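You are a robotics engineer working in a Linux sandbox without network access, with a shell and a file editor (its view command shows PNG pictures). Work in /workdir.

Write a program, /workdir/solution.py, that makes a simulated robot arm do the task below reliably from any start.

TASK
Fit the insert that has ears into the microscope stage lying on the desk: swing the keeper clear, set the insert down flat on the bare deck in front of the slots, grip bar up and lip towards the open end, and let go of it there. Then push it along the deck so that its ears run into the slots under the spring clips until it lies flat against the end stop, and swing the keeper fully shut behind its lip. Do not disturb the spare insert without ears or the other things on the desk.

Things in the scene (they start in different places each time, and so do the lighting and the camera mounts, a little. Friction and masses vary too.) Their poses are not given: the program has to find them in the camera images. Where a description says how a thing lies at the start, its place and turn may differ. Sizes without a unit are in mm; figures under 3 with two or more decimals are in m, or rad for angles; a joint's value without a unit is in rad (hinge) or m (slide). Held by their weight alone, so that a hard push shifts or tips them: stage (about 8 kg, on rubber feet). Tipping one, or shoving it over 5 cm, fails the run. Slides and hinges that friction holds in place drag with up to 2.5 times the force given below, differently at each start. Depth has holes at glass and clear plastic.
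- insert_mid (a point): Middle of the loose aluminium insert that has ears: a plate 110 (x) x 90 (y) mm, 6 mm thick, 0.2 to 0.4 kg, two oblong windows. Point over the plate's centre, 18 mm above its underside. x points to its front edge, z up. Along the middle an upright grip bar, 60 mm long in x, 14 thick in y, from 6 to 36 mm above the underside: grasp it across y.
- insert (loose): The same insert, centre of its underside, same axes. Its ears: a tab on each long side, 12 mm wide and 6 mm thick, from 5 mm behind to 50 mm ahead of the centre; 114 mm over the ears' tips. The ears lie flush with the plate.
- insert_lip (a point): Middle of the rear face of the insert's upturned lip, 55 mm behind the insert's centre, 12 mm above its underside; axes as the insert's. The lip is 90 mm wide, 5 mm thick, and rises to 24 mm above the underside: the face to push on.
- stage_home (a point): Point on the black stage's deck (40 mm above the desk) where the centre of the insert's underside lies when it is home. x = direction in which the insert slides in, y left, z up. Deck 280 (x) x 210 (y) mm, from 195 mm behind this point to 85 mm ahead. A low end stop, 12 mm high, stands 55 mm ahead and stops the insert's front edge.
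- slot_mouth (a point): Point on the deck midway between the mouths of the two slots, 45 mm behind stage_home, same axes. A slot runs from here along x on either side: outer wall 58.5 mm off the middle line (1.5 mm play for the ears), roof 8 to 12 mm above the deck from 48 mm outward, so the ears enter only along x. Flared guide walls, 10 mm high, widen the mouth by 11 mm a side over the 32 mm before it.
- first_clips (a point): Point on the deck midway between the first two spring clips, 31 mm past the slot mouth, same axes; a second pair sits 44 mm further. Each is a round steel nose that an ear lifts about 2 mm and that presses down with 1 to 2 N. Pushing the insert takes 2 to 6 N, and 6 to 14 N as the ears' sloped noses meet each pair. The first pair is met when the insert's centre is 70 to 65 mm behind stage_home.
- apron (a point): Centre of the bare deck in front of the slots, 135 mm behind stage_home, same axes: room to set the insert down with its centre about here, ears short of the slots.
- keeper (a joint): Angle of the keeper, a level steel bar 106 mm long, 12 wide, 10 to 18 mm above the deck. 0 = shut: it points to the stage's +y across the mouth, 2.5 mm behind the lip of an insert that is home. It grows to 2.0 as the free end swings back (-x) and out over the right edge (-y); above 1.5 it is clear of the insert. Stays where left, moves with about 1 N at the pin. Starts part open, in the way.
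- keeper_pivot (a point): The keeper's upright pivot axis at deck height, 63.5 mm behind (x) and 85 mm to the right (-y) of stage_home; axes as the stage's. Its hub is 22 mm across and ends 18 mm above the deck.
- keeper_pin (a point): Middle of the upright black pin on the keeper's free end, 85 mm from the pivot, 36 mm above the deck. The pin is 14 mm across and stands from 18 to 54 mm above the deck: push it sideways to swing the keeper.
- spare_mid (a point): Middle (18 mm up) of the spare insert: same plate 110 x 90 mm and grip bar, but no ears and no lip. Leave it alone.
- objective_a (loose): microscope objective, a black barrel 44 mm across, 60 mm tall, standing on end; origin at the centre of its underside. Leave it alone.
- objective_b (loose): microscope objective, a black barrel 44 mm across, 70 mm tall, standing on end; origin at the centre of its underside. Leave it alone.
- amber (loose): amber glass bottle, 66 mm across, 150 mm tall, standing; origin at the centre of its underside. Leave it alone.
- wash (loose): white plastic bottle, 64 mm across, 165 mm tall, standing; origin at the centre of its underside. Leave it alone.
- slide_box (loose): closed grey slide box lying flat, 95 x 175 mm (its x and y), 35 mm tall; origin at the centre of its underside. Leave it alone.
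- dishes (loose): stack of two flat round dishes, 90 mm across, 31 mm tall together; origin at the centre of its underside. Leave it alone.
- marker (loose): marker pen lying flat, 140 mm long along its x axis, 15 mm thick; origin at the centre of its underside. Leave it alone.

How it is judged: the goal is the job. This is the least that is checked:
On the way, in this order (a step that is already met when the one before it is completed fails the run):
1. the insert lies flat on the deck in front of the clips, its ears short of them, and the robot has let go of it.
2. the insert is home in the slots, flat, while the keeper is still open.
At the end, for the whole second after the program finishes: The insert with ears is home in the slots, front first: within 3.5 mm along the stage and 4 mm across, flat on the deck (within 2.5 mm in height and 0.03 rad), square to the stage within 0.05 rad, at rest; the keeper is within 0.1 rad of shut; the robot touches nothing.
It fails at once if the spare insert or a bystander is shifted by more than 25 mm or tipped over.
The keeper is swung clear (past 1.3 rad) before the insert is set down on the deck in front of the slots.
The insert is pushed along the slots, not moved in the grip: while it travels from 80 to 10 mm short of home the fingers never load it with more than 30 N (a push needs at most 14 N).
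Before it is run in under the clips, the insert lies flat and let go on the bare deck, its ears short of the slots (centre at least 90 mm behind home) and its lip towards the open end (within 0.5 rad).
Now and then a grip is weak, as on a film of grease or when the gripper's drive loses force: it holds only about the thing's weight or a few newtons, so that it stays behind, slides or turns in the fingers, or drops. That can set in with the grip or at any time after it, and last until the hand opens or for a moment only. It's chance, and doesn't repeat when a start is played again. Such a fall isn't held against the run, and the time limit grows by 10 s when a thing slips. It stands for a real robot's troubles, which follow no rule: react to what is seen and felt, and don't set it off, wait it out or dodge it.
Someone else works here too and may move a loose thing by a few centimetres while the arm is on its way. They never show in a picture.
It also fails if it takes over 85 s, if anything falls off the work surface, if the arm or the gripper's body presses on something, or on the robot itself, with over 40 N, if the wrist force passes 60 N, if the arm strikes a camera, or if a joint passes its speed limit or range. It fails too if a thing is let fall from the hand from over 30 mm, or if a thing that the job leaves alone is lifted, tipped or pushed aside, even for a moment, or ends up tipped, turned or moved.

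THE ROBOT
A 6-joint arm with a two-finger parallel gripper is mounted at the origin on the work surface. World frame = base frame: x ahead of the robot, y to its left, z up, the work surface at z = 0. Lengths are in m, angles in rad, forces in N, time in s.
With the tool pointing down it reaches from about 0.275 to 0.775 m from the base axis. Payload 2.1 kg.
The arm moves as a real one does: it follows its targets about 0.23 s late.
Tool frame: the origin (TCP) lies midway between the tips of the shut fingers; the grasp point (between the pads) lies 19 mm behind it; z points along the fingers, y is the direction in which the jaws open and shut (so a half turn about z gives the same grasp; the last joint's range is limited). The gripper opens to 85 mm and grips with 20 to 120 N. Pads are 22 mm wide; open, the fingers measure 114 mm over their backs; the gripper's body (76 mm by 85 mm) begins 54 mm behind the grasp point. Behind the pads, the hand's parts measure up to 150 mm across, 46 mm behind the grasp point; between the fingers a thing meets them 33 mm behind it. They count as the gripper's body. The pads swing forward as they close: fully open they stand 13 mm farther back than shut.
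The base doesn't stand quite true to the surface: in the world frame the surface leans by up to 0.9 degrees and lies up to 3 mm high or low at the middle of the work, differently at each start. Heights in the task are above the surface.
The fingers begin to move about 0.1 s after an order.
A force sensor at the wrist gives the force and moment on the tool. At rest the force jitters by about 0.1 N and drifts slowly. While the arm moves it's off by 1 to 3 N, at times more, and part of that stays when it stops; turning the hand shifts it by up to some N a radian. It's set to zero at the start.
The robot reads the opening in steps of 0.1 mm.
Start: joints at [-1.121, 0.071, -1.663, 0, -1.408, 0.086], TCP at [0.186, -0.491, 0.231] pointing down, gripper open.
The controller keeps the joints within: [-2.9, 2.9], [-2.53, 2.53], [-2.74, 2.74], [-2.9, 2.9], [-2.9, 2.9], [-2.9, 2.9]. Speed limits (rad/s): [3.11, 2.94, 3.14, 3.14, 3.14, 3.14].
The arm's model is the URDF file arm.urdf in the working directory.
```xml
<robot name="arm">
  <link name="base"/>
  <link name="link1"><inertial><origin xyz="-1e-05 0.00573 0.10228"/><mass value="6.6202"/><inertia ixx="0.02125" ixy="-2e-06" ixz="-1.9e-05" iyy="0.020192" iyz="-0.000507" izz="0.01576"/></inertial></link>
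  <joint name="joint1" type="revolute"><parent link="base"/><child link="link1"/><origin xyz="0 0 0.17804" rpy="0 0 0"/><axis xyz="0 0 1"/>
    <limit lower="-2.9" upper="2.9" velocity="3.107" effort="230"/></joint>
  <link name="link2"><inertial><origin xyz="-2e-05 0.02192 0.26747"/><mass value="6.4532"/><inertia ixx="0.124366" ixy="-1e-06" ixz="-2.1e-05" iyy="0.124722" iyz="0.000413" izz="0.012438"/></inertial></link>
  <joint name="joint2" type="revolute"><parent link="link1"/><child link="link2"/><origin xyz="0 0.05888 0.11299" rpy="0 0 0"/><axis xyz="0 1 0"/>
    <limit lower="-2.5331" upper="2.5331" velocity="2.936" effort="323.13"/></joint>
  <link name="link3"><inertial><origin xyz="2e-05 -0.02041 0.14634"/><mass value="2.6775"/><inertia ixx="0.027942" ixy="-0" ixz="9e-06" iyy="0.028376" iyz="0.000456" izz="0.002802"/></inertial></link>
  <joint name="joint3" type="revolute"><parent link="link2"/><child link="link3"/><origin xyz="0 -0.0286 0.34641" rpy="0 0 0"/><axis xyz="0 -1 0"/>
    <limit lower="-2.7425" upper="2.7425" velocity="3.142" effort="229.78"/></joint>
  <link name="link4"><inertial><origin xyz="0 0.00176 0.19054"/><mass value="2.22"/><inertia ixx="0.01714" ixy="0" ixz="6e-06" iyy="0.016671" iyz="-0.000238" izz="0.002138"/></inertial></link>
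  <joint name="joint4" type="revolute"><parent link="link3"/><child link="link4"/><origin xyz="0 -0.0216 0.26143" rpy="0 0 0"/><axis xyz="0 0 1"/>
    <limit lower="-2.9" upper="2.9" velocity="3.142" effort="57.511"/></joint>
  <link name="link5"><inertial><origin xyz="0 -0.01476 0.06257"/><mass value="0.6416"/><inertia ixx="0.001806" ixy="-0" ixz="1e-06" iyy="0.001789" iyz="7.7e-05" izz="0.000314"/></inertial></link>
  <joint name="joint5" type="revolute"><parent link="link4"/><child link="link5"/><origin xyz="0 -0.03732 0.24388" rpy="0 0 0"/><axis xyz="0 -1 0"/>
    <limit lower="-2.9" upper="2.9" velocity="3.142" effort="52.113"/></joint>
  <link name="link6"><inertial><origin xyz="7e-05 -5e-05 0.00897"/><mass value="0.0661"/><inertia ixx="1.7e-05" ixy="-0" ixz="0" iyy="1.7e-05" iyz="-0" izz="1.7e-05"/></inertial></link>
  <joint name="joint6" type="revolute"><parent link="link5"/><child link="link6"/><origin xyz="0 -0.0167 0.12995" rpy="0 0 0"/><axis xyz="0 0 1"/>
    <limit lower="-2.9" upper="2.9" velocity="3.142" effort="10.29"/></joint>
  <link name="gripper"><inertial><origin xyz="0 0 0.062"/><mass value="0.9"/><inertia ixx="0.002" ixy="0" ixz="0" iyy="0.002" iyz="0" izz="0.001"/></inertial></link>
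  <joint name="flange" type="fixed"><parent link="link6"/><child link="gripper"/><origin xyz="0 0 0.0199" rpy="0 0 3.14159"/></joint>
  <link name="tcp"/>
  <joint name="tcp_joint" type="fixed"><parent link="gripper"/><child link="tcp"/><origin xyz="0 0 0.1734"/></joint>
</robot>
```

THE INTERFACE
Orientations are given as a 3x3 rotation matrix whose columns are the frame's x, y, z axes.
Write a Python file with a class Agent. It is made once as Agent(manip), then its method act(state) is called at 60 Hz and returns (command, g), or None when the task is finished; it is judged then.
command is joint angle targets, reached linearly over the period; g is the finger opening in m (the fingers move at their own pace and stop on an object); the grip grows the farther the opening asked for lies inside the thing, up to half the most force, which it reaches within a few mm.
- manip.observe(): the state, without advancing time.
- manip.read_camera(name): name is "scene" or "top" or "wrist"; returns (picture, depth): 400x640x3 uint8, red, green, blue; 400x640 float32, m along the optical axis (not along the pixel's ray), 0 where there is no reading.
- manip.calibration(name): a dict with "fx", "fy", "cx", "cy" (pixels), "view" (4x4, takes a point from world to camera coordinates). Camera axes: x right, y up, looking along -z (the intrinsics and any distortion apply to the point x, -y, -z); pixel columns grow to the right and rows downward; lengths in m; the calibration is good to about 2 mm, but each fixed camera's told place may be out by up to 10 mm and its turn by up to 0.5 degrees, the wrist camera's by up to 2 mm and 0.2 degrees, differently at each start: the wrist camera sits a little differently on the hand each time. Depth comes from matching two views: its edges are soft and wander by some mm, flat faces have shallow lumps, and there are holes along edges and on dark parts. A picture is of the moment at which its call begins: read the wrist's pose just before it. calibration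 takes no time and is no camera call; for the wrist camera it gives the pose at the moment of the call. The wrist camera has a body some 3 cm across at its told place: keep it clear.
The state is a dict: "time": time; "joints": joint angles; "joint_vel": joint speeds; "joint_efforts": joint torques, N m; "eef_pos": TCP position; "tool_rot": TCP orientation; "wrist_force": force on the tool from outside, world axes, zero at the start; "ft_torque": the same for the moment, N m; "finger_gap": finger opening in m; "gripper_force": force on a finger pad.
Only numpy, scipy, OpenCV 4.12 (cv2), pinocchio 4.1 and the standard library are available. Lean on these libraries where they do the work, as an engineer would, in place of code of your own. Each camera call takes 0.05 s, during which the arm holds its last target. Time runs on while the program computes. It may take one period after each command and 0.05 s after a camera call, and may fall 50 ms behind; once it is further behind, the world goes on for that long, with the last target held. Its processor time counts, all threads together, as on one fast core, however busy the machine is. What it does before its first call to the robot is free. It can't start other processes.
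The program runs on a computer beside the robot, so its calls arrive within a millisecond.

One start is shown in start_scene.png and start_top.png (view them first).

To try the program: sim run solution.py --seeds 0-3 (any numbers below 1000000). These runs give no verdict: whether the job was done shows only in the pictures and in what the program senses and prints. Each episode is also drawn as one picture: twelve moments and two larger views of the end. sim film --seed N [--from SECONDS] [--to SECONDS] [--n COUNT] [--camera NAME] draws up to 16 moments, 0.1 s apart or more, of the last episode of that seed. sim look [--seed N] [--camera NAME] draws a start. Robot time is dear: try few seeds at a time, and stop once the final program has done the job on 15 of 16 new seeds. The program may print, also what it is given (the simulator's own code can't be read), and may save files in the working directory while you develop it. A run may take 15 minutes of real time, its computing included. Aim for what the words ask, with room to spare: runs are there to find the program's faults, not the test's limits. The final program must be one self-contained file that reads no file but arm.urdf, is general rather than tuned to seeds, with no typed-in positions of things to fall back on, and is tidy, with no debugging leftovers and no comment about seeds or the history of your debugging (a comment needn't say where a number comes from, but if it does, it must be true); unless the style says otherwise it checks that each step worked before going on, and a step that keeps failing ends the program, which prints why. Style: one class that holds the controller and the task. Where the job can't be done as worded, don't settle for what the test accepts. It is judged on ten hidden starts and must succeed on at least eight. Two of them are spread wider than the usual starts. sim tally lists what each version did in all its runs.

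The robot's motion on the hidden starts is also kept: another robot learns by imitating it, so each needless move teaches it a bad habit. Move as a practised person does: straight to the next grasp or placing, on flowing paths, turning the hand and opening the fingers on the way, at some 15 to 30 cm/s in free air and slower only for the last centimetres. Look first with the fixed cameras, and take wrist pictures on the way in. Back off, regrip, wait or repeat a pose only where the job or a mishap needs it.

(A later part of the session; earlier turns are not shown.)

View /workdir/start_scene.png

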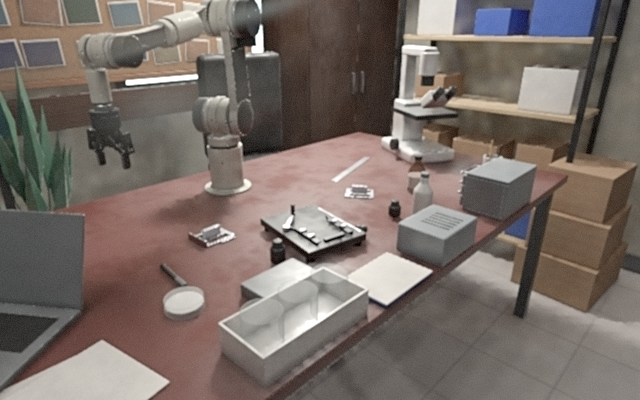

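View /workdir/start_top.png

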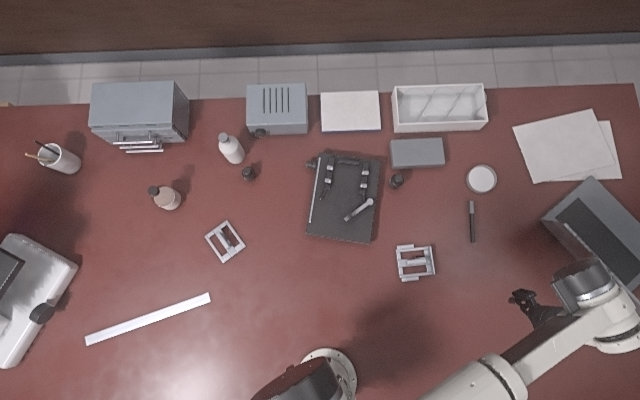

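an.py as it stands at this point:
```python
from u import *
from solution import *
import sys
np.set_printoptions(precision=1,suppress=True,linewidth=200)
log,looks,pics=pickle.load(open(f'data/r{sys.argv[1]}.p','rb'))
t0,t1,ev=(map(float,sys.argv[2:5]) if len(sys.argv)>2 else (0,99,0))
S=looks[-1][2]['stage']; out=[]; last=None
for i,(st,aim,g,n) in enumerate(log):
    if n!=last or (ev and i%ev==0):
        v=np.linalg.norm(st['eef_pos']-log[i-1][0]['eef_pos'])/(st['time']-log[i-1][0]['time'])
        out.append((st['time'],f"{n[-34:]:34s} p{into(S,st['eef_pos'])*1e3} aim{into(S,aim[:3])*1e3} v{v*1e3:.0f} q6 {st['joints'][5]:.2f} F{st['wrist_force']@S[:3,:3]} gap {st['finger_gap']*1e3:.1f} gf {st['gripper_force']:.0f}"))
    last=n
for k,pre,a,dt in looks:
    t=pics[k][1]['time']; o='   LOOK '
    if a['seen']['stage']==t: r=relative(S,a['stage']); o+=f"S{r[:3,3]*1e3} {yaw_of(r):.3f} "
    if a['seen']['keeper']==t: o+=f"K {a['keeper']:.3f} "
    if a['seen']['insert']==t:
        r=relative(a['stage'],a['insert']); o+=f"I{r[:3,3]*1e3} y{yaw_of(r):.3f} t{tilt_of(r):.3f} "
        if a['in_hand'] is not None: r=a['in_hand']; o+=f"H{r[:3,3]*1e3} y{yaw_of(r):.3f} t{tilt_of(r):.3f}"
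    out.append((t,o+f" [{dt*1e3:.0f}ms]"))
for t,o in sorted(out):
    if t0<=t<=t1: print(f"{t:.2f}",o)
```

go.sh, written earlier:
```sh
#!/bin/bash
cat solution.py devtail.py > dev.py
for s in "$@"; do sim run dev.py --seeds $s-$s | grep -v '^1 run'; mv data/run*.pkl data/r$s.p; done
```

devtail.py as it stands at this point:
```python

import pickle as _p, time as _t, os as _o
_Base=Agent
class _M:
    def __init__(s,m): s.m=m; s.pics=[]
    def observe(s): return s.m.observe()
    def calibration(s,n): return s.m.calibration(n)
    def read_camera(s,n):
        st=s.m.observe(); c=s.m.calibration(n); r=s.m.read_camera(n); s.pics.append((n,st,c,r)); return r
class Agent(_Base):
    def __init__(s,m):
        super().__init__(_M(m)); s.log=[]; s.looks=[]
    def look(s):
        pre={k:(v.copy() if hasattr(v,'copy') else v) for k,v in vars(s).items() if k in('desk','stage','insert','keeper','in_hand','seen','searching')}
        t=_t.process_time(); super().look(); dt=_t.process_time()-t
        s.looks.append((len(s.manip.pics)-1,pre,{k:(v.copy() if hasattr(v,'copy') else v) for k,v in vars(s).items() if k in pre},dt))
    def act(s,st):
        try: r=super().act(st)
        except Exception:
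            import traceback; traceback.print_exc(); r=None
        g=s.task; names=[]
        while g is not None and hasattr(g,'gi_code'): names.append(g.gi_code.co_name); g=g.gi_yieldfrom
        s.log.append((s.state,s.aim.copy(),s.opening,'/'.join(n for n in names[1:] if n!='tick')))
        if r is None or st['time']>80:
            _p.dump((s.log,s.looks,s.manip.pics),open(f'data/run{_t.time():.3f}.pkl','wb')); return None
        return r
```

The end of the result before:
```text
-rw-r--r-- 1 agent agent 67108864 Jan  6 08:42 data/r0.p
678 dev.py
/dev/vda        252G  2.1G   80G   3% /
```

```bash
cd /workdir; sed -i 's/s.pics.append((n,st,c,r))/s.pics.append((n,st,c,(r[1][::2,::2]*1e4).astype(np.uint16)))/' devtail.py; ./go.sh 5; python an.py 5 0 99 8
```

```text
seed 5: ran (19.95 s, 0.33 s of it while the program computed)
  peaks (forces smoothed over 0.04 s; joint_speed as a share of its limit): {'wrist_N': 18.37, 'joint_speed': 0.49}
  printed:
    Done after 18.6 s: the insert is home and the keeper is shut.
seed 5 drawn, picture: /workdir/pics/film_15_5.png
0.15 open_keeper/glide                  p[-408.9 -494.8  198.3] aim[-406.5 -491.1  197.5] v-34 q6 0.09 F[-0.  -0.1  0.1] gap 85.4 gf 0
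0.50    LOOK  [14ms]
0.67 open_keeper/glide                  p[-408.9 -494.8  198.2] aim[-379.7 -450.3  189.2] v1 q6 0.09 F[-0.1 -0.1 -0.1] gap 75.4 gf 0
0.75    LOOK  [13ms]
0.85 open_keeper/glide                  p[-403.9 -487.   196.1] aim[-352.9 -409.5  180.9] v111 q6 0.09 F[ 0.9 -0.5 -0.9] gap 49.1 gf 0
0.98 open_keeper/glide                  p[-391.2 -468.1  192.4] aim[-333.4 -379.8  174.9] v231 q6 0.09 F[-3.4  0.9  1.3] gap 28.2 gf 0
1.00    LOOK  [14ms]
1.17 open_keeper/glide                  p[-366.  -431.1  186. ] aim[-306.6 -339.   166.7] v246 q6 0.09 F[-0.7 -0.4  2.3] gap 0.7 gf 0
1.25    LOOK  [16ms]
1.35 open_keeper/glide                  p[-338.8 -389.8  177.6] aim[-279.8 -298.2  158.4] v264 q6 0.10 F[-0.2  0.3 -1.5] gap 0.0 gf 0
1.48 open_keeper/glide                  p[-319.9 -361.3  171.8] aim[-260.3 -268.6  152.4] v281 q6 0.11 F[ 0.4 -0.5 -0.9] gap 0.0 gf 0
1.50    LOOK  [24ms]
1.67 open_keeper/glide                  p[-293.3 -320.6  163.6] aim[-233.6 -227.8  144.1] v254 q6 0.12 F[ 1.1  1.  -0.9] gap 0.0 gf 0
1.75    LOOK  [25ms]
1.85 open_keeper/glide                  p[-265.8 -278.9  155.6] aim[-206.8 -187.   135.9] v265 q6 0.14 F[ 2.   0.2 -1.5] gap 0.0 gf 0
1.98 open_keeper/glide                  p[-246.9 -250.2  150. ] aim[-187.3 -157.3  129.8] v281 q6 0.15 F[-0.2 -1.   2.1] gap 0.0 gf 0
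2.00    LOOK S[1.2 0.5 0.2] 0.001 K 0.550 I[-276.   235.9  -40.7] y2.596 t0.004  [24ms]
2.17 open_keeper/glide                  p[-221.1 -209.3  140.9] aim[-160.6 -116.5  121.5] v255 q6 0.16 F[-0.2 -0.2  1. ] gap 0.0 gf 0
2.25    LOOK S[1.6 0.2 0.2] -0.001 K 0.550 I[-277.2  235.8  -40.5] y2.602 t0.000  [25ms]
2.35 open_keeper/glide                  p[-193.6 -167.6  132.6] aim[-133.8  -75.7  113.1] v265 q6 0.17 F[-1.8  0.3  0.2] gap 0.0 gf 0
2.48 open_keeper/glide                  p[-174.8 -138.8  126.9] aim[-114.3  -46.1  107.1] v281 q6 0.17 F[ 0.2 -2.7  0.1] gap 0.0 gf 0
2.50    LOOK S[1.5 1.  0.1] 0.010 K 0.534 I[-274.9  237.5  -40.6] y2.601 t0.002  [22ms]
2.67 open_keeper/glide                  p[-148.5  -98.1  118.4] aim[-86.8  -5.7  98.8] v255 q6 0.16 F[ 0.9 -0.2  1.8] gap 0.0 gf 0
2.75    LOOK S[1.1 1.1 0.1] 0.001 K 0.516 I[-276.3  235.9  -40.5] y2.604 t0.002  [23ms]
2.85 open_keeper/glide                  p[-120.7  -56.4  110.2] aim[-80.8   2.8  75.8] v265 q6 0.15 F[ 0.4  0.3 -0.4] gap 0.0 gf 0
2.98 open_keeper/glide                  p[-102.5  -29.   103.8] aim[-80.3   3.3  54.5] v254 q6 0.14 F[ 2.1 -1.8  2. ] gap 0.0 gf 0
3.00    LOOK S[0.3 1.2 0.1] 0.001 K 0.486  [29ms]
3.12 open_keeper/swing                  p[-88.9  -7.9  92.8] aim[-77.7   1.7  38.1] v160 q6 0.13 F[-0.2 -1.1  0.3] gap 0.0 gf 0
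3.17 open_keeper/swing                  p[-86.1  -3.7  87.5] aim[-83.1   0.6  38.1] v144 q6 0.12 F[ 0.7 -1.2  1.4] gap 0.0 gf 0
3.25    LOOK S[0.3 0.9 0.1] -0.007 K 0.480  [25ms]
3.35 open_keeper/swing                  p[-80.8   1.5  62.2] aim[-102.3   -5.7   38.1] v142 q6 0.12 F[0.8 0.1 0.7] gap 0.0 gf 0
3.48 open_keeper/swing                  p[-82.5   1.3  46.8] aim[-115.   -13.4   38.1] v99 q6 0.12 F[-1.4 -0.9 -0.5] gap 0.0 gf 0
3.50    LOOK S[0.5 0.6 0. ] 0.003 K 0.476  [27ms]
3.67 open_keeper/swing                  p[-93.9  -2.7  39.4] aim[-129.4  -28.8   38.1] v78 q6 0.12 F[ 1.9  0.2 -0.2] gap -0.0 gf 1
3.75    LOOK S[0.7 0.8 0. ] 0.005 K 0.647  [27ms]
3.85 open_keeper/swing                  p[-110.2  -12.2   39.4] aim[-140.2  -46.1   38. ] v105 q6 0.11 F[ 1.7 -1.4 -1.4] gap -0.0 gf 1
3.98 open_keeper/swing                  p[-120.   -21.8   39.3] aim[-145.6  -59.9   38. ] v115 q6 0.09 F[ 8.3 -3.4  1. ] gap 0.0 gf 3
4.00    LOOK S[1.4 0.4 0. ] 0.003 K 0.968  [29ms]
4.17 open_keeper/swing                  p[-131.4  -37.8   39.6] aim[-148.6  -80.    37.8] v111 q6 0.06 F[ 5.8 -1.4  0.4] gap 0.0 gf 2
4.18 open_keeper/glide                  p[-132.6  -39.3   39.5] aim[-148.6  -79.9   39.6] v116 q6 0.06 F[ 4.6 -0.7  0.9] gap 0.0 gf 2
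4.25    LOOK S[1.6 0.9 0. ] 0.011 K 1.321  [26ms]
4.35 open_keeper/glide                  p[-142.7  -55.8   38.5] aim[-148.6  -78.6   57.9] v109 q6 0.02 F[1.8 1.2 1.6] gap -0.0 gf 1
4.48 open_keeper/glide                  p[-146.1  -68.1   39.2] aim[-148.5  -77.7   72.5] v91 q6 0.00 F[ 0.5  1.6 -1.4] gap -0.0 gf 1
4.50    LOOK S[2.2 1.2 0.1] 0.010 K 1.615  [26ms]
4.63 place_insert/grasp_insert/glide    p[-149.   -76.3   46. ] aim[-149.4  -72.4   86.9] v70 q6 -0.01 F[ 1.   0.8 -1.5] gap -0.0 gf 0
4.67 place_insert/grasp_insert/glide    p[-149.2  -76.9   48.6] aim[-152.6  -64.8   86.8] v84 q6 -0.02 F[ 0.6 -0.5 -1.2] gap -0.0 gf 0
4.75    LOOK S[1.8 1.2 0. ] 0.006 K 1.693  [30ms]
4.85 place_insert/grasp_insert/glide    p[-148.3  -77.1   68.2] aim[-169.6  -22.9   86.6] v104 q6 -0.02 F[-1.9  0.5 -0.3] gap 15.8 gf 0
4.98 place_insert/grasp_insert/glide    p[-150.1  -70.7   79.1] aim[-182.1    7.7   86.4] v121 q6 -0.07 F[-1.1 -1.1 -0.2] gap 35.8 gf 0
5.00    LOOK S[1.5 1.7 0.1] 0.018 K 1.673  [26ms]
5.17 place_insert/grasp_insert/glide    p[-160.4  -42.6   86.2] aim[-199.2   49.6   86.1] v202 q6 -0.24 F[ 2.6 -1.5  1.6] gap 40.0 gf 0
5.25    LOOK S[1.7 0.4 0.1] 0.005 K 1.645 I[-276.1  237.5  -40.2] y2.607 t0.001  [30ms]
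5.35 place_insert/grasp_insert/glide    p[-176.6   -1.7   87.5] aim[-216.3   91.5   85.9] v237 q6 -0.48 F[-0.   2.5 -1.9] gap 40.0 gf 0
5.48 place_insert/grasp_insert/glide    p[-188.4   27.6   87.6] aim[-228.7  121.9   85.7] v256 q6 -0.66 F[ 0.8 -0.5 -1.2] gap 40.0 gf 0
5.50    LOOK S[0.4 0.6 0. ] -0.007 K 1.652 I[-277.7  234.1  -40.3] y2.613 t0.003  [29ms]
5.67 place_insert/grasp_insert/glide    p[-205.4   69.3   87.4] aim[-246.1  163.8   85.4] v235 q6 -0.91 F[ 0.6 -3.  -0.8] gap 40.0 gf 0
5.75    LOOK S[ 1.2  0.7 -0. ] 0.005 I[-276.5  237.5  -40.1] y2.604 t0.003  [32ms]
5.85 place_insert/grasp_insert/glide    p[-223.3  112.2   87.1] aim[-263.6  205.7   85.1] v242 q6 -1.16 F[ 2.1 -1.3  3.8] gap 40.0 gf 0
5.98 place_insert/grasp_insert/glide    p[-235.5  141.8   86.9] aim[-276.4  236.1   84.9] v258 q6 -1.34 F[ 0.1 -2.7  2.4] gap 40.0 gf 0
6.00    LOOK I[-276.8  237.3  -40.2] y2.604 t0.002  [22ms]
6.17 place_insert/grasp_insert/glide    p[-253.5  183.1   86.4] aim[-276.9  236.5   58.2] v232 q6 -1.58 F[ 1.5 -0.9  0.5] gap 40.0 gf 0
6.25    LOOK I[-277.   237.4  -40.2] y2.602 t0.000  [18ms]
6.35 place_insert/grasp_insert/glide    p[-268.9  220.1   82.8] aim[-277.   236.6   28.8] v171 q6 -1.80 F[ 1.2 -1.  -1.3] gap 40.0 gf 0
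6.48 place_insert/grasp_insert/glide    p[-273.6  232.9   72. ] aim[-277.   236.7   13.8] v134 q6 -1.87 F[ 2.  -1.7 -0. ] gap 40.0 gf 0
6.50    LOOK I[-277.4  237.   -40.3] y2.596 t0.001  [23ms]
6.67 place_insert/grasp_insert/glide    p[-276.   236.    45.3] aim[-277.1  236.5   -2.7] v145 q6 -1.90 F[2.7 0.4 1.4] gap 40.0 gf 0
6.75    LOOK I[-277.5  236.9  -40.4] y2.600 t0.001  [22ms]
6.85 place_insert/grasp_insert/glide    p[-276.7  236.3   20.3] aim[-277.3  236.4  -19.2] v115 q6 -1.90 F[ 1.8  0.  -2. ] gap 40.0 gf 0
6.98 ce_insert/grasp_insert/settle/wait p[-276.6  236.5    7.1] aim[-277.4  236.3  -29.4] v98 q6 -1.90 F[ 0.7 -0.6 -0.4] gap 40.0 gf 0
7.12 ce_insert/grasp_insert/settle/wait p[-276.7  236.4   -5.9] aim[-277.4  236.3  -29.4] v96 q6 -1.90 F[ 0.  -2.1  0.2] gap 40.0 gf 0
7.25 ce_insert/grasp_insert/settle/wait p[-277.1  236.2  -17.8] aim[-277.4  236.3  -29.4] v81 q6 -1.90 F[ 1.1 -1.7  0.8] gap 40.0 gf 0
7.38 place_insert/grasp_insert/wait     p[-277.5  236.   -25.6] aim[-277.4  236.3  -29.4] v39 q6 -1.90 F[ 1.5 -1.5 -0.4] gap 40.0 gf 0
7.52 place_insert/grasp_insert/wait     p[-277.4  236.2  -28.1] aim[-277.4  236.3  -29.4] v9 q6 -1.90 F[ 0.8 -0.5 -0. ] gap 36.4 gf 0
7.65 place_insert/grasp_insert/wait     p[-277.2  236.4  -28.6] aim[-277.4  236.3  -29.4] v3 q6 -1.90 F[ 0.9 -0.8 -0.1] gap 16.8 gf 0
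7.68 place_insert/carry_insert/rise_to  p[-277.1  236.5  -28.5] aim[-277.4  236.3  -26.7] v13 q6 -1.90 F[3.7 0.5 7.2] gap 12.9 gf 62
7.78    LOOK I[-276.8  237.3  -40.3] y2.598 t0.002 H[ -0.2  -0.2 -11.8] y-0.002 t0.003 [25ms]
7.83 place_insert/carry_insert/rise_to  p[-277.1  236.5  -28.5] aim[-277.4  236.2   -2.7] v0 q6 -1.90 F[-2.1 -3.1 16.1] gap 12.9 gf 63
7.97 place_insert/carry_insert/rise_to  p[-277.3  236.4  -28.2] aim[-277.4  236.2   18.6] v16 q6 -1.90 F[ 1.7 -0.2 -3.7] gap 12.9 gf 60
8.03    LOOK I[-278.2  236.3  -37.9] y2.591 t0.004 H[ -0.2  -0.2 -11.9] y-0.009 t0.001 [21ms]
8.15 place_insert/carry_insert/rise_to  p[-278.7  235.6  -15.1] aim[-277.5  236.2   48. ] v119 q6 -1.90 F[ 1.4 -1.8 -3.7] gap 12.9 gf 60
8.28    LOOK I[-277.4  237.9   -7.7] y2.594 t0.002 H[ -0.3  -0.9 -11.9] y-0.007 t0.002 [22ms]
8.33 place_insert/carry_insert/rise_to  p[-277.8  236.9   12.3] aim[-277.5  236.2   77.3] v162 q6 -1.90 F[ 1.2 -0.  -3.1] gap 12.9 gf 60
8.37 place_insert/carry_insert/glide    p[-277.7  237.    17.7] aim[-275.7  233.3   80. ] v160 q6 -1.90 F[ 1.9 -1.1 -3.1] gap 12.9 gf 60
8.47 place_insert/carry_insert/glide    p[-277.7  237.1   32.6] aim[-265.2  216.1   80.1] v152 q6 -1.90 F[ 2.1 -0.6 -3.4] gap 12.9 gf 60
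8.53    LOOK I[-277.5  237.8   31.3] y2.595 t0.004 H[ -0.3  -0.2 -11.9] y-0.005 t0.002 [21ms]
8.65 place_insert/carry_insert/glide    p[-276.5  236.    61.2] aim[-245.8  184.4   80.4] v135 q6 -1.89 F[ 1.9  0.6 -3. ] gap 12.9 gf 60
8.78    LOOK I[-270.5  227.9   62. ] y2.481 t0.004 H[ -0.3  -0.3 -11.9] y0.004 t0.001 [22ms]
8.83 place_insert/carry_insert/glide    p[-267.1  220.8   76.5] aim[-226.6  152.8   80.6] v153 q6 -1.75 F[ 1.6  0.8 -1.8] gap 12.9 gf 60
8.97 place_insert/carry_insert/glide    p[-255.6  201.6   79.6] aim[-212.6  129.9   80.8] v185 q6 -1.60 F[ 0.8  0.1 -2.8] gap 12.9 gf 60
9.03    LOOK I[-248.3  191.    68.7] y2.071 t0.003 H[ -0.1  -0.4 -12. ] y-0.010 t0.001 [18ms]
9.15 place_insert/carry_insert/glide    p[-236.1  170.3   81.6] aim[-193.3   98.1   81. ] v186 q6 -1.34 F[ 0.8 -1.4 -1.1] gap 12.9 gf 60
9.28    LOOK I[-222.   148.2   70. ] y1.621 t0.005 H[ -0.1  -0.8 -11.9] y0.007 t0.002 [29ms]
9.33 place_insert/carry_insert/glide    p[-216.9  138.8   82. ] aim[-174.    66.6   81.3] v211 q6 -1.07 F[ 1.7  1.3 -1.8] gap 12.9 gf 60
9.47 place_insert/carry_insert/glide    p[-203.4  116.4   82.1] aim[-160.2   44.    81.5] v198 q6 -0.88 F[-0.6 -0.4 -5.3] gap 12.9 gf 60
9.53    LOOK S[ 1.5  0.4 -0.1] 0.001 I[-197.1  104.2   70.5] y1.147 t0.001 H[ -0.3  -0.4 -11.9] y0.004 t0.002 [26ms]
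9.65 place_insert/carry_insert/glide    p[-183.6   84.2   82.5] aim[-140.9   12.9   81.7] v188 q6 -0.60 F[ 1.9 -2.1 -1.8] gap 12.9 gf 60
9.78    LOOK S[0. 0. 0.] 0.000 K 1.626 I[-169.7   61.3   70.8] y0.670 t0.003 H[ -0.2  -0.5 -11.9] y-0.000 t0.001 [28ms]
9.83 place_insert/carry_insert/glide    p[-164.3   52.9   82.9] aim[-133.7    0.5   65.8] v210 q6 -0.32 F[-1.1 -1.4 -1.2] gap 12.9 gf 60
9.97 place_insert/carry_insert/glide    p[-151.2   31.2   82.6] aim[-134.7    0.5   44.5] v183 q6 -0.13 F[-1.2 -0.2 -3. ] gap 12.9 gf 60
10.00 place_insert/carry_insert/press    p[-148.1   26.1   82.3] aim[-134.8    0.5   40.7] v179 q6 -0.09 F[-1.  -1.1 -1.4] gap 12.9 gf 60
10.03    LOOK K 1.652 I[-145.3   20.7   69.6] y0.222 t0.004 H[ -0.3  -0.5 -12. ] y-0.000 t0.001 [34ms]
10.15 place_insert/carry_insert/press    p[-137.9    8.5   74.6] aim[-134.8    0.5   31.5] v115 q6 0.06 F[ 0.3 -1.5 -2. ] gap 12.9 gf 60
10.28    LOOK K 1.667 I[-134.5    2.8   48.8] y0.034 t0.002 H[ -0.3  -0.3 -11.9] y0.006 t0.003 [30ms]
10.33 place_insert/carry_insert/press    p[-134.3    2.4   54.3] aim[-134.8    0.5   24.2] v129 q6 0.12 F[-0.6 -0.4 -2. ] gap 12.9 gf 60
10.47 place_insert/carry_insert/press    p[-135.     1.5   40.3] aim[-134.8    0.4   20.7] v82 q6 0.13 F[ 0.   0.6 -4. ] gap 12.9 gf 60
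10.53    LOOK K 1.662 I[-135.3    0.9   23.6] y0.005 t0.001 H[ -0.4  -0.4 -12. ] y0.001 t0.001 [29ms]
10.65 place_insert/carry_insert/press    p[-134.7    0.9   29.3] aim[-134.7    0.4   17.4] v44 q6 0.14 F[-0.3 -0.1 -3.8] gap 12.9 gf 60
10.78    LOOK K 1.664 I[-134.9   -0.2   12.5] y-0.001 t0.002 H[ -0.3  -0.8 -11.9] y-0.001 t0.002 [30ms]
10.83 place_insert/carry_insert/press    p[-134.6    0.5   22.9] aim[-134.7    0.5   15.4] v31 q6 0.14 F[-0.1 -0.1 -3.2] gap 12.9 gf 60
10.97 place_insert/carry_insert/press    p[-134.6    0.3   19.7] aim[-134.7    0.6   14.4] v19 q6 0.14 F[ 0.1 -0.4 -2.8] gap 12.9 gf 60
11.03    LOOK K 1.661 I[-134.8    0.1    6.5] y-0.006 t0.002 H[ -0.3  -0.2 -12. ] y-0.004 t0.001 [30ms]
11.15 place_insert/carry_insert/press    p[-134.6    0.4   16.8] aim[-134.7    0.5   13.5] v13 q6 0.14 F[ 0.4 -0.4 -3.6] gap 12.9 gf 60
11.28    LOOK K 1.662 I[-134.8    0.3    3.5] y-0.007 t0.001 H[ -0.3  -0.2 -11.9] y-0.006 t0.000 [31ms]
11.33 place_insert/carry_insert/press    p[-134.6    0.5   15. ] aim[-134.7    0.3   12.8] v9 q6 0.14 F[ 0.4 -0.8 -3.4] gap 12.9 gf 60
11.47 place_insert/carry_insert/press    p[-134.7    0.5   14.1] aim[-134.7    0.3   12.2] v5 q6 0.14 F[-0.  -0.4 -3.1] gap 12.9 gf 60
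11.53    LOOK K 1.662 I[-134.9    0.5    1.9] y-0.008 t0.001 H[ -0.3   0.  -11.9] y-0.009 t0.002 [32ms]
11.65 place_insert/carry_insert/press    p[-134.7    0.4   13.2] aim[-134.7    0.1   11.5] v4 q6 0.13 F[ 0.3 -0.3 -3. ] gap 12.9 gf 60
11.78    LOOK K 1.661 I[-135.     0.1    0.7] y0.004 t0.001 H[ -0.3  -0.3 -12. ] y0.001 t0.001 [32ms]
11.83 place_insert/carry_insert/press    p[-134.7    0.4   12.4] aim[-134.7    0.1   10.8] v5 q6 0.13 F[-0.4 -0.7 -3. ] gap 12.9 gf 60
11.97 place_insert/carry_insert/press    p[-134.8    0.4   11.9] aim[-134.7    0.2   10.3] v4 q6 0.13 F[-0.4 -0.5 -3.1] gap 12.9 gf 60
12.03    LOOK K 1.657 I[-135.1   -0.1   -0.1] y0.004 t0.003 H[ -0.3  -0.5 -11.9] y-0.001 t0.003 [32ms]
12.12 place_insert/wait                  p[-134.6    0.3   11.7] aim[-134.6    0.3   11.7] v2 q6 0.13 F[-1.6 -0.1  5.2] gap 12.9 gf 61
12.15 place_insert/wait                  p[-134.6    0.3   11.7] aim[-134.6    0.3   11.7] v0 q6 0.13 F[-2.5  0.1  7.8] gap 12.9 gf 62
12.27 place_insert/glide                 p[-134.4    0.3   11.6] aim[-134.6    0.3   13.2] v4 q6 0.13 F[ 0.2 -0.4  0.2] gap 18.8 gf 0
12.28    LOOK K 1.663 I[-134.8    0.2   -0.2] y-0.004 t0.001  [32ms]
12.33 place_insert/glide                 p[-134.4    0.3   11.5] aim[-134.7    0.3   19.2] v1 q6 0.13 F[-0.3 -0.8  0.4] gap 28.7 gf 0
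12.47 place_insert/glide                 p[-134.4    0.3   11.5] aim[-134.7    0.2   31.2] v2 q6 0.13 F[ 0.1 -0.6  0. ] gap 40.0 gf 0
12.53    LOOK K 1.660 I[-134.8   -0.3   -0.1] y0.013 t0.001  [27ms]
12.58 push_home/glide                    p[-135.5    0.2   12.1] aim[-140.1   -0.3   37.9] v14 q6 0.13 F[-0.3 -0.9 -0.2] gap 40.0 gf 0
12.65 push_home/glide                    p[-135.7    0.2   14.2] aim[-150.8   -0.2   37.9] v39 q6 0.13 F[ 0.1 -1.1 -0.3] gap 40.0 gf 0
12.78    LOOK K 1.660 I[-134.8   -0.1   -0.2] y0.004 t0.000  [26ms]
12.83 push_home/glide                    p[-135.8    0.1   27.1] aim[-180.1   -0.1   37.9] v81 q6 0.13 F[ 0.8 -0.3 -0.4] gap 40.0 gf 0
12.97 push_home/glide                    p[-141.7   -0.4   34.7] aim[-201.5   -0.    38. ] v97 q6 0.13 F[ 0.4 -1.7 -0.3] gap 40.0 gf 0
13.03    LOOK K 1.662 I[-134.6   -0.1   -0.2] y0.011 t0.000  [33ms]
13.15 push_home/glide                    p[-166.3   -0.6   37.9] aim[-212.6    0.    29. ] v134 q6 0.14 F[-0.9  0.5 -1.1] gap 40.0 gf 0
13.28    LOOK K 1.667 I[-134.6   -0.2   -0.2] y0.005 t0.002  [30ms]
13.33 push_home/glide                    p[-192.9   -0.3   38.4] aim[-212.6    0.    12.5] v145 q6 0.15 F[-0.8  0.8 -0.2] gap 40.0 gf 0
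13.47 push_home/glide                    p[-204.6   -0.    35.6] aim[-210.9    0.     5. ] v70 q6 0.16 F[-0.7 -0.4  1.2] gap 40.0 gf 0
13.53    LOOK K 1.670 I[-134.8   -0.3   -0.2] y0.006 t0.001  [33ms]
13.65 push_home/glide                    p[-210.8   -0.2   21. ] aim[-201.8    0.     5. ] v88 q6 0.16 F[-0.6 -0.9 -0. ] gap 40.0 gf 0
13.78    LOOK K 1.670 I[-134.7   -0.5   -0.2] y0.005 t0.001  [30ms]
13.83 push_home/glide                    p[-210.8   -0.2    8.5] aim[-192.6    0.     5. ] v57 q6 0.16 F[-0.3 -0.9 -0.3] gap 40.0 gf 0
13.97 push_home/glide                    p[-206.5    0.1    5.6] aim[-185.9    0.     5. ] v48 q6 0.16 F[ 0.  -0.7  0.6] gap 40.0 gf 0
14.03    LOOK K 1.664 I[-134.6   -0.5   -0.3] y0.005 t0.002  [31ms]
14.08 push_home/press                    p[-200.4    0.1    5.4] aim[-180.8    0.     5. ] v53 q6 0.16 F[-1.3 -0.2 -0.6] gap 40.0 gf 0
14.15 push_home/press                    p[-197.2    0.     5.2] aim[-177.1    0.     5. ] v44 q6 0.16 F[-2.  -0.5  1.5] gap 40.0 gf 1
14.28    LOOK K 1.663 I[-124.1   -0.5   -0.3] y0.001 t0.002 H[66.4 -0.5 -5.4] y0.000 t0.002 [32ms]
14.33 push_home/press                    p[-188.     0.     5.1] aim[-167.    0.    5.] v52 q6 0.15 F[-0.8 -0.6  0.7] gap 40.0 gf 0
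14.47 push_home/press                    p[-181.8   -0.     5. ] aim[-159.7   -0.     5. ] v48 q6 0.15 F[-0.8 -0.7 -0.4] gap 40.0 gf 0
14.53    LOOK K 1.661 I[-111.8   -0.7   -0.2] y0.000 t0.002 H[66.5 -0.8 -5.3] y0.000 t0.002 [30ms]
14.65 push_home/press                    p[-172.    0.    5.] aim[-149.6    0.     5. ] v49 q6 0.15 F[-0.7 -0.2  1.2] gap 40.0 gf 0
14.78    LOOK K 1.664 I[-98.5  -0.5  -0.2] y-0.005 t0.002 H[66.4 -0.5 -5.3] y-0.005 t0.001 [30ms]
14.83 push_home/press                    p[-162.    0.    5.] aim[-139.5    0.     5. ] v58 q6 0.14 F[-0.8 -1.2  1.1] gap 40.0 gf 0
14.97 push_home/press                    p[-155.    0.    5.] aim[-132.2    0.     5. ] v53 q6 0.14 F[-0.8 -0.4 -0.1] gap 40.0 gf 0
15.03    LOOK K 1.665 I[-84.6  -0.7  -0.2] y0.000 t0.001 H[66.6 -0.7 -5.2] y0.000 t0.001 [37ms]
15.15 push_home/press                    p[-144.7    0.     5. ] aim[-122.1    0.     5. ] v51 q6 0.14 F[-0.8 -0.1  1.1] gap 40.0 gf 0
15.28    LOOK K 1.661 I[-70.9  -0.8  -0.2] y-0.002 t0.001 H[66.6 -0.9 -5.2] y-0.002 t0.001 [30ms]
15.33 push_home/press                    p[-134.6    0.1    5.1] aim[-112.    0.    5.] v58 q6 0.14 F[-0.3 -0.4 -1.3] gap 40.0 gf 0
15.47 push_home/press                    p[-127.6    0.1    5. ] aim[-104.7    0.     5. ] v53 q6 0.13 F[-1.8 -0.3 -0.7] gap 40.0 gf 0
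15.53    LOOK K 1.660 I[-57.4  -0.9  -0.2] y-0.001 t0.001 H[66.6 -0.9 -5.2] y-0.001 t0.002 [34ms]
15.65 push_home/press                    p[-117.4    0.1    5. ] aim[-94.6   0.    5. ] v55 q6 0.13 F[-2.9 -1.5  3.6] gap 40.0 gf 2
15.78    LOOK K 1.662 I[-43.5  -0.6  -0.1] y-0.004 t0.001 H[66.5 -0.7 -5.1] y-0.003 t0.001 [32ms]
15.83 push_home/press                    p[-107.2    0.1    5. ] aim[-84.8   0.    5. ] v58 q6 0.13 F[-2.1 -1.2  1.6] gap 40.0 gf 1
15.97 push_home/press                    p[-100.1    0.1    5. ] aim[-79.5   0.    5. ] v54 q6 0.13 F[-3.7 -0.9  0.8] gap 40.0 gf 1
16.03    LOOK K 1.667 I[-29.8  -0.6  -0.1] y-0.007 t0.003 H[66.5 -0.7 -5.2] y-0.007 t0.003 [31ms]
16.15 push_home/press                    p[-89.9   0.1   5. ] aim[-74.6   0.    5. ] v49 q6 0.13 F[-2.7 -1.4  3.5] gap 40.0 gf 2
16.28    LOOK K 0.070 I[-17.5  -0.7  -0.1] y-0.007 t0.002 H[66.4 -0.7 -5.1] y-0.007 t0.002 [31ms]
16.33 push_home/press                    p[-81.9   0.    5. ] aim[-71.6   0.    5. ] v42 q6 0.12 F[-3.5 -0.9  3.1] gap 40.0 gf 2
16.47 push_home/press                    p[-78.   0.   5.] aim[-70.1   0.    5. ] v27 q6 0.12 F[-4.7 -0.5  4.3] gap 40.0 gf 3
16.53    LOOK K -0.059 I[-9.8 -0.8 -0.1] y-0.001 t0.002 H[66.5 -0.8 -5.1] y-0.001 t0.002 [35ms]
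16.65 push_home/press                    p[-73.5   0.    5. ] aim[-68.7   0.    5. ] v21 q6 0.12 F[-4.2 -0.3  3.5] gap 40.0 gf 2
16.78    LOOK I[-4.6 -0.5 -0.2] y0.005 t0.000 H[66.7 -0.6 -5.2] y0.005 t0.001 [31ms]
16.83 push_home/press                    p[-70.7   0.    5. ] aim[-67.9  -0.    5. ] v12 q6 0.12 F[-3.3 -1.1  2.5] gap 40.0 gf 1
16.97 push_home/press                    p[-69.6   0.    5. ] aim[-67.4  -0.    5. ] v7 q6 0.12 F[-2.8 -0.6  2.4] gap 40.0 gf 1
17.03    LOOK I[-2.8 -0.8 -0.1] y-0.002 t0.000 H[66.3 -0.8 -5.1] y-0.002 t0.000 [28ms]
17.15 push_home/press                    p[-68.4   0.    5. ] aim[-66.6  -0.    5. ] v5 q6 0.12 F[-2.8 -1.   2.3] gap 40.0 gf 1
17.28    LOOK I[-1.3 -0.8 -0.1] y-0.002 t0.001 H[66.5 -0.8 -5.2] y-0.002 t0.001 [34ms]
17.33 push_home/press                    p[-67.6   0.    5. ] aim[-65.9  -0.    5. ] v5 q6 0.12 F[-3.  -0.5  2.2] gap 40.0 gf 1
17.47 push_home/press                    p[-67.   0.   5.] aim[-65.4  -0.    5. ] v4 q6 0.12 F[-3.1 -0.6  1.5] gap 40.0 gf 1
17.53    LOOK I[-0.2 -0.6 -0.1] y-0.005 t0.001 H[66.5 -0.7 -5.2] y-0.005 t0.001 [34ms]
17.65 push_home/press                    p[-66.3   0.    5. ] aim[-64.6  -0.    5. ] v1 q6 0.12 F[-4.4 -0.5  2.5] gap 40.0 gf 2
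17.78    LOOK I[ 0.3 -0.9 -0.1] y0.001 t0.001 H[66.6 -0.9 -5. ] y0.000 t0.003 [27ms]
17.83 push_home/press                    p[-66.3  -0.    5. ] aim[-63.9  -0.    5. ] v0 q6 0.12 F[-8.7 -0.4  5.5] gap 40.0 gf 4
17.97 push_home/press                    p[-66.2  -0.1   5. ] aim[-63.4  -0.    5. ] v1 q6 0.12 F[-11.4  -0.5   7.5] gap 40.0 gf 6
18.03    LOOK I[ 0.3 -0.9 -0.1] y-0.002 t0.002 H[66.5 -0.8 -4.8] y-0.002 t0.006 [29ms]
18.08 push_home/glide                    p[-66.2  -0.1   5. ] aim[-69.6  -0.1   7.1] v1 q6 0.12 F[-14.   -0.4   9.8] gap 40.0 gf 7
18.15 push_home/glide                    p[-66.2  -0.1   5. ] aim[-73.   -0.    9.2] v0 q6 0.12 F[-15.5  -0.6  11.1] gap 40.0 gf 8
18.28    LOOK I[ 0.3 -0.8 -0.1] y-0.003 t0.002  [36ms]
18.33 push_home/glide                    p[-66.4  -0.2   5.1] aim[-81.7  -4.2  28.3] v2 q6 0.12 F[-2.2 -0.5 -0.2] gap 40.0 gf 1
18.47 push_home/glide                    p[-69.1  -0.5   6.7] aim[-88.1  -9.1  48. ] v43 q6 0.12 F[ 1.3 -0.6 -0.6] gap 40.0 gf 0
18.53    LOOK I[ 0.1 -0.8 -0.1] y-0.003 t0.001  [25ms]
18.65                                    p[-77.3  -2.1  19.4] aim[-96. -15.  72.] v105 q6 0.12 F[-0.4 -0.8 -0.8] gap 40.0 gf 0
```

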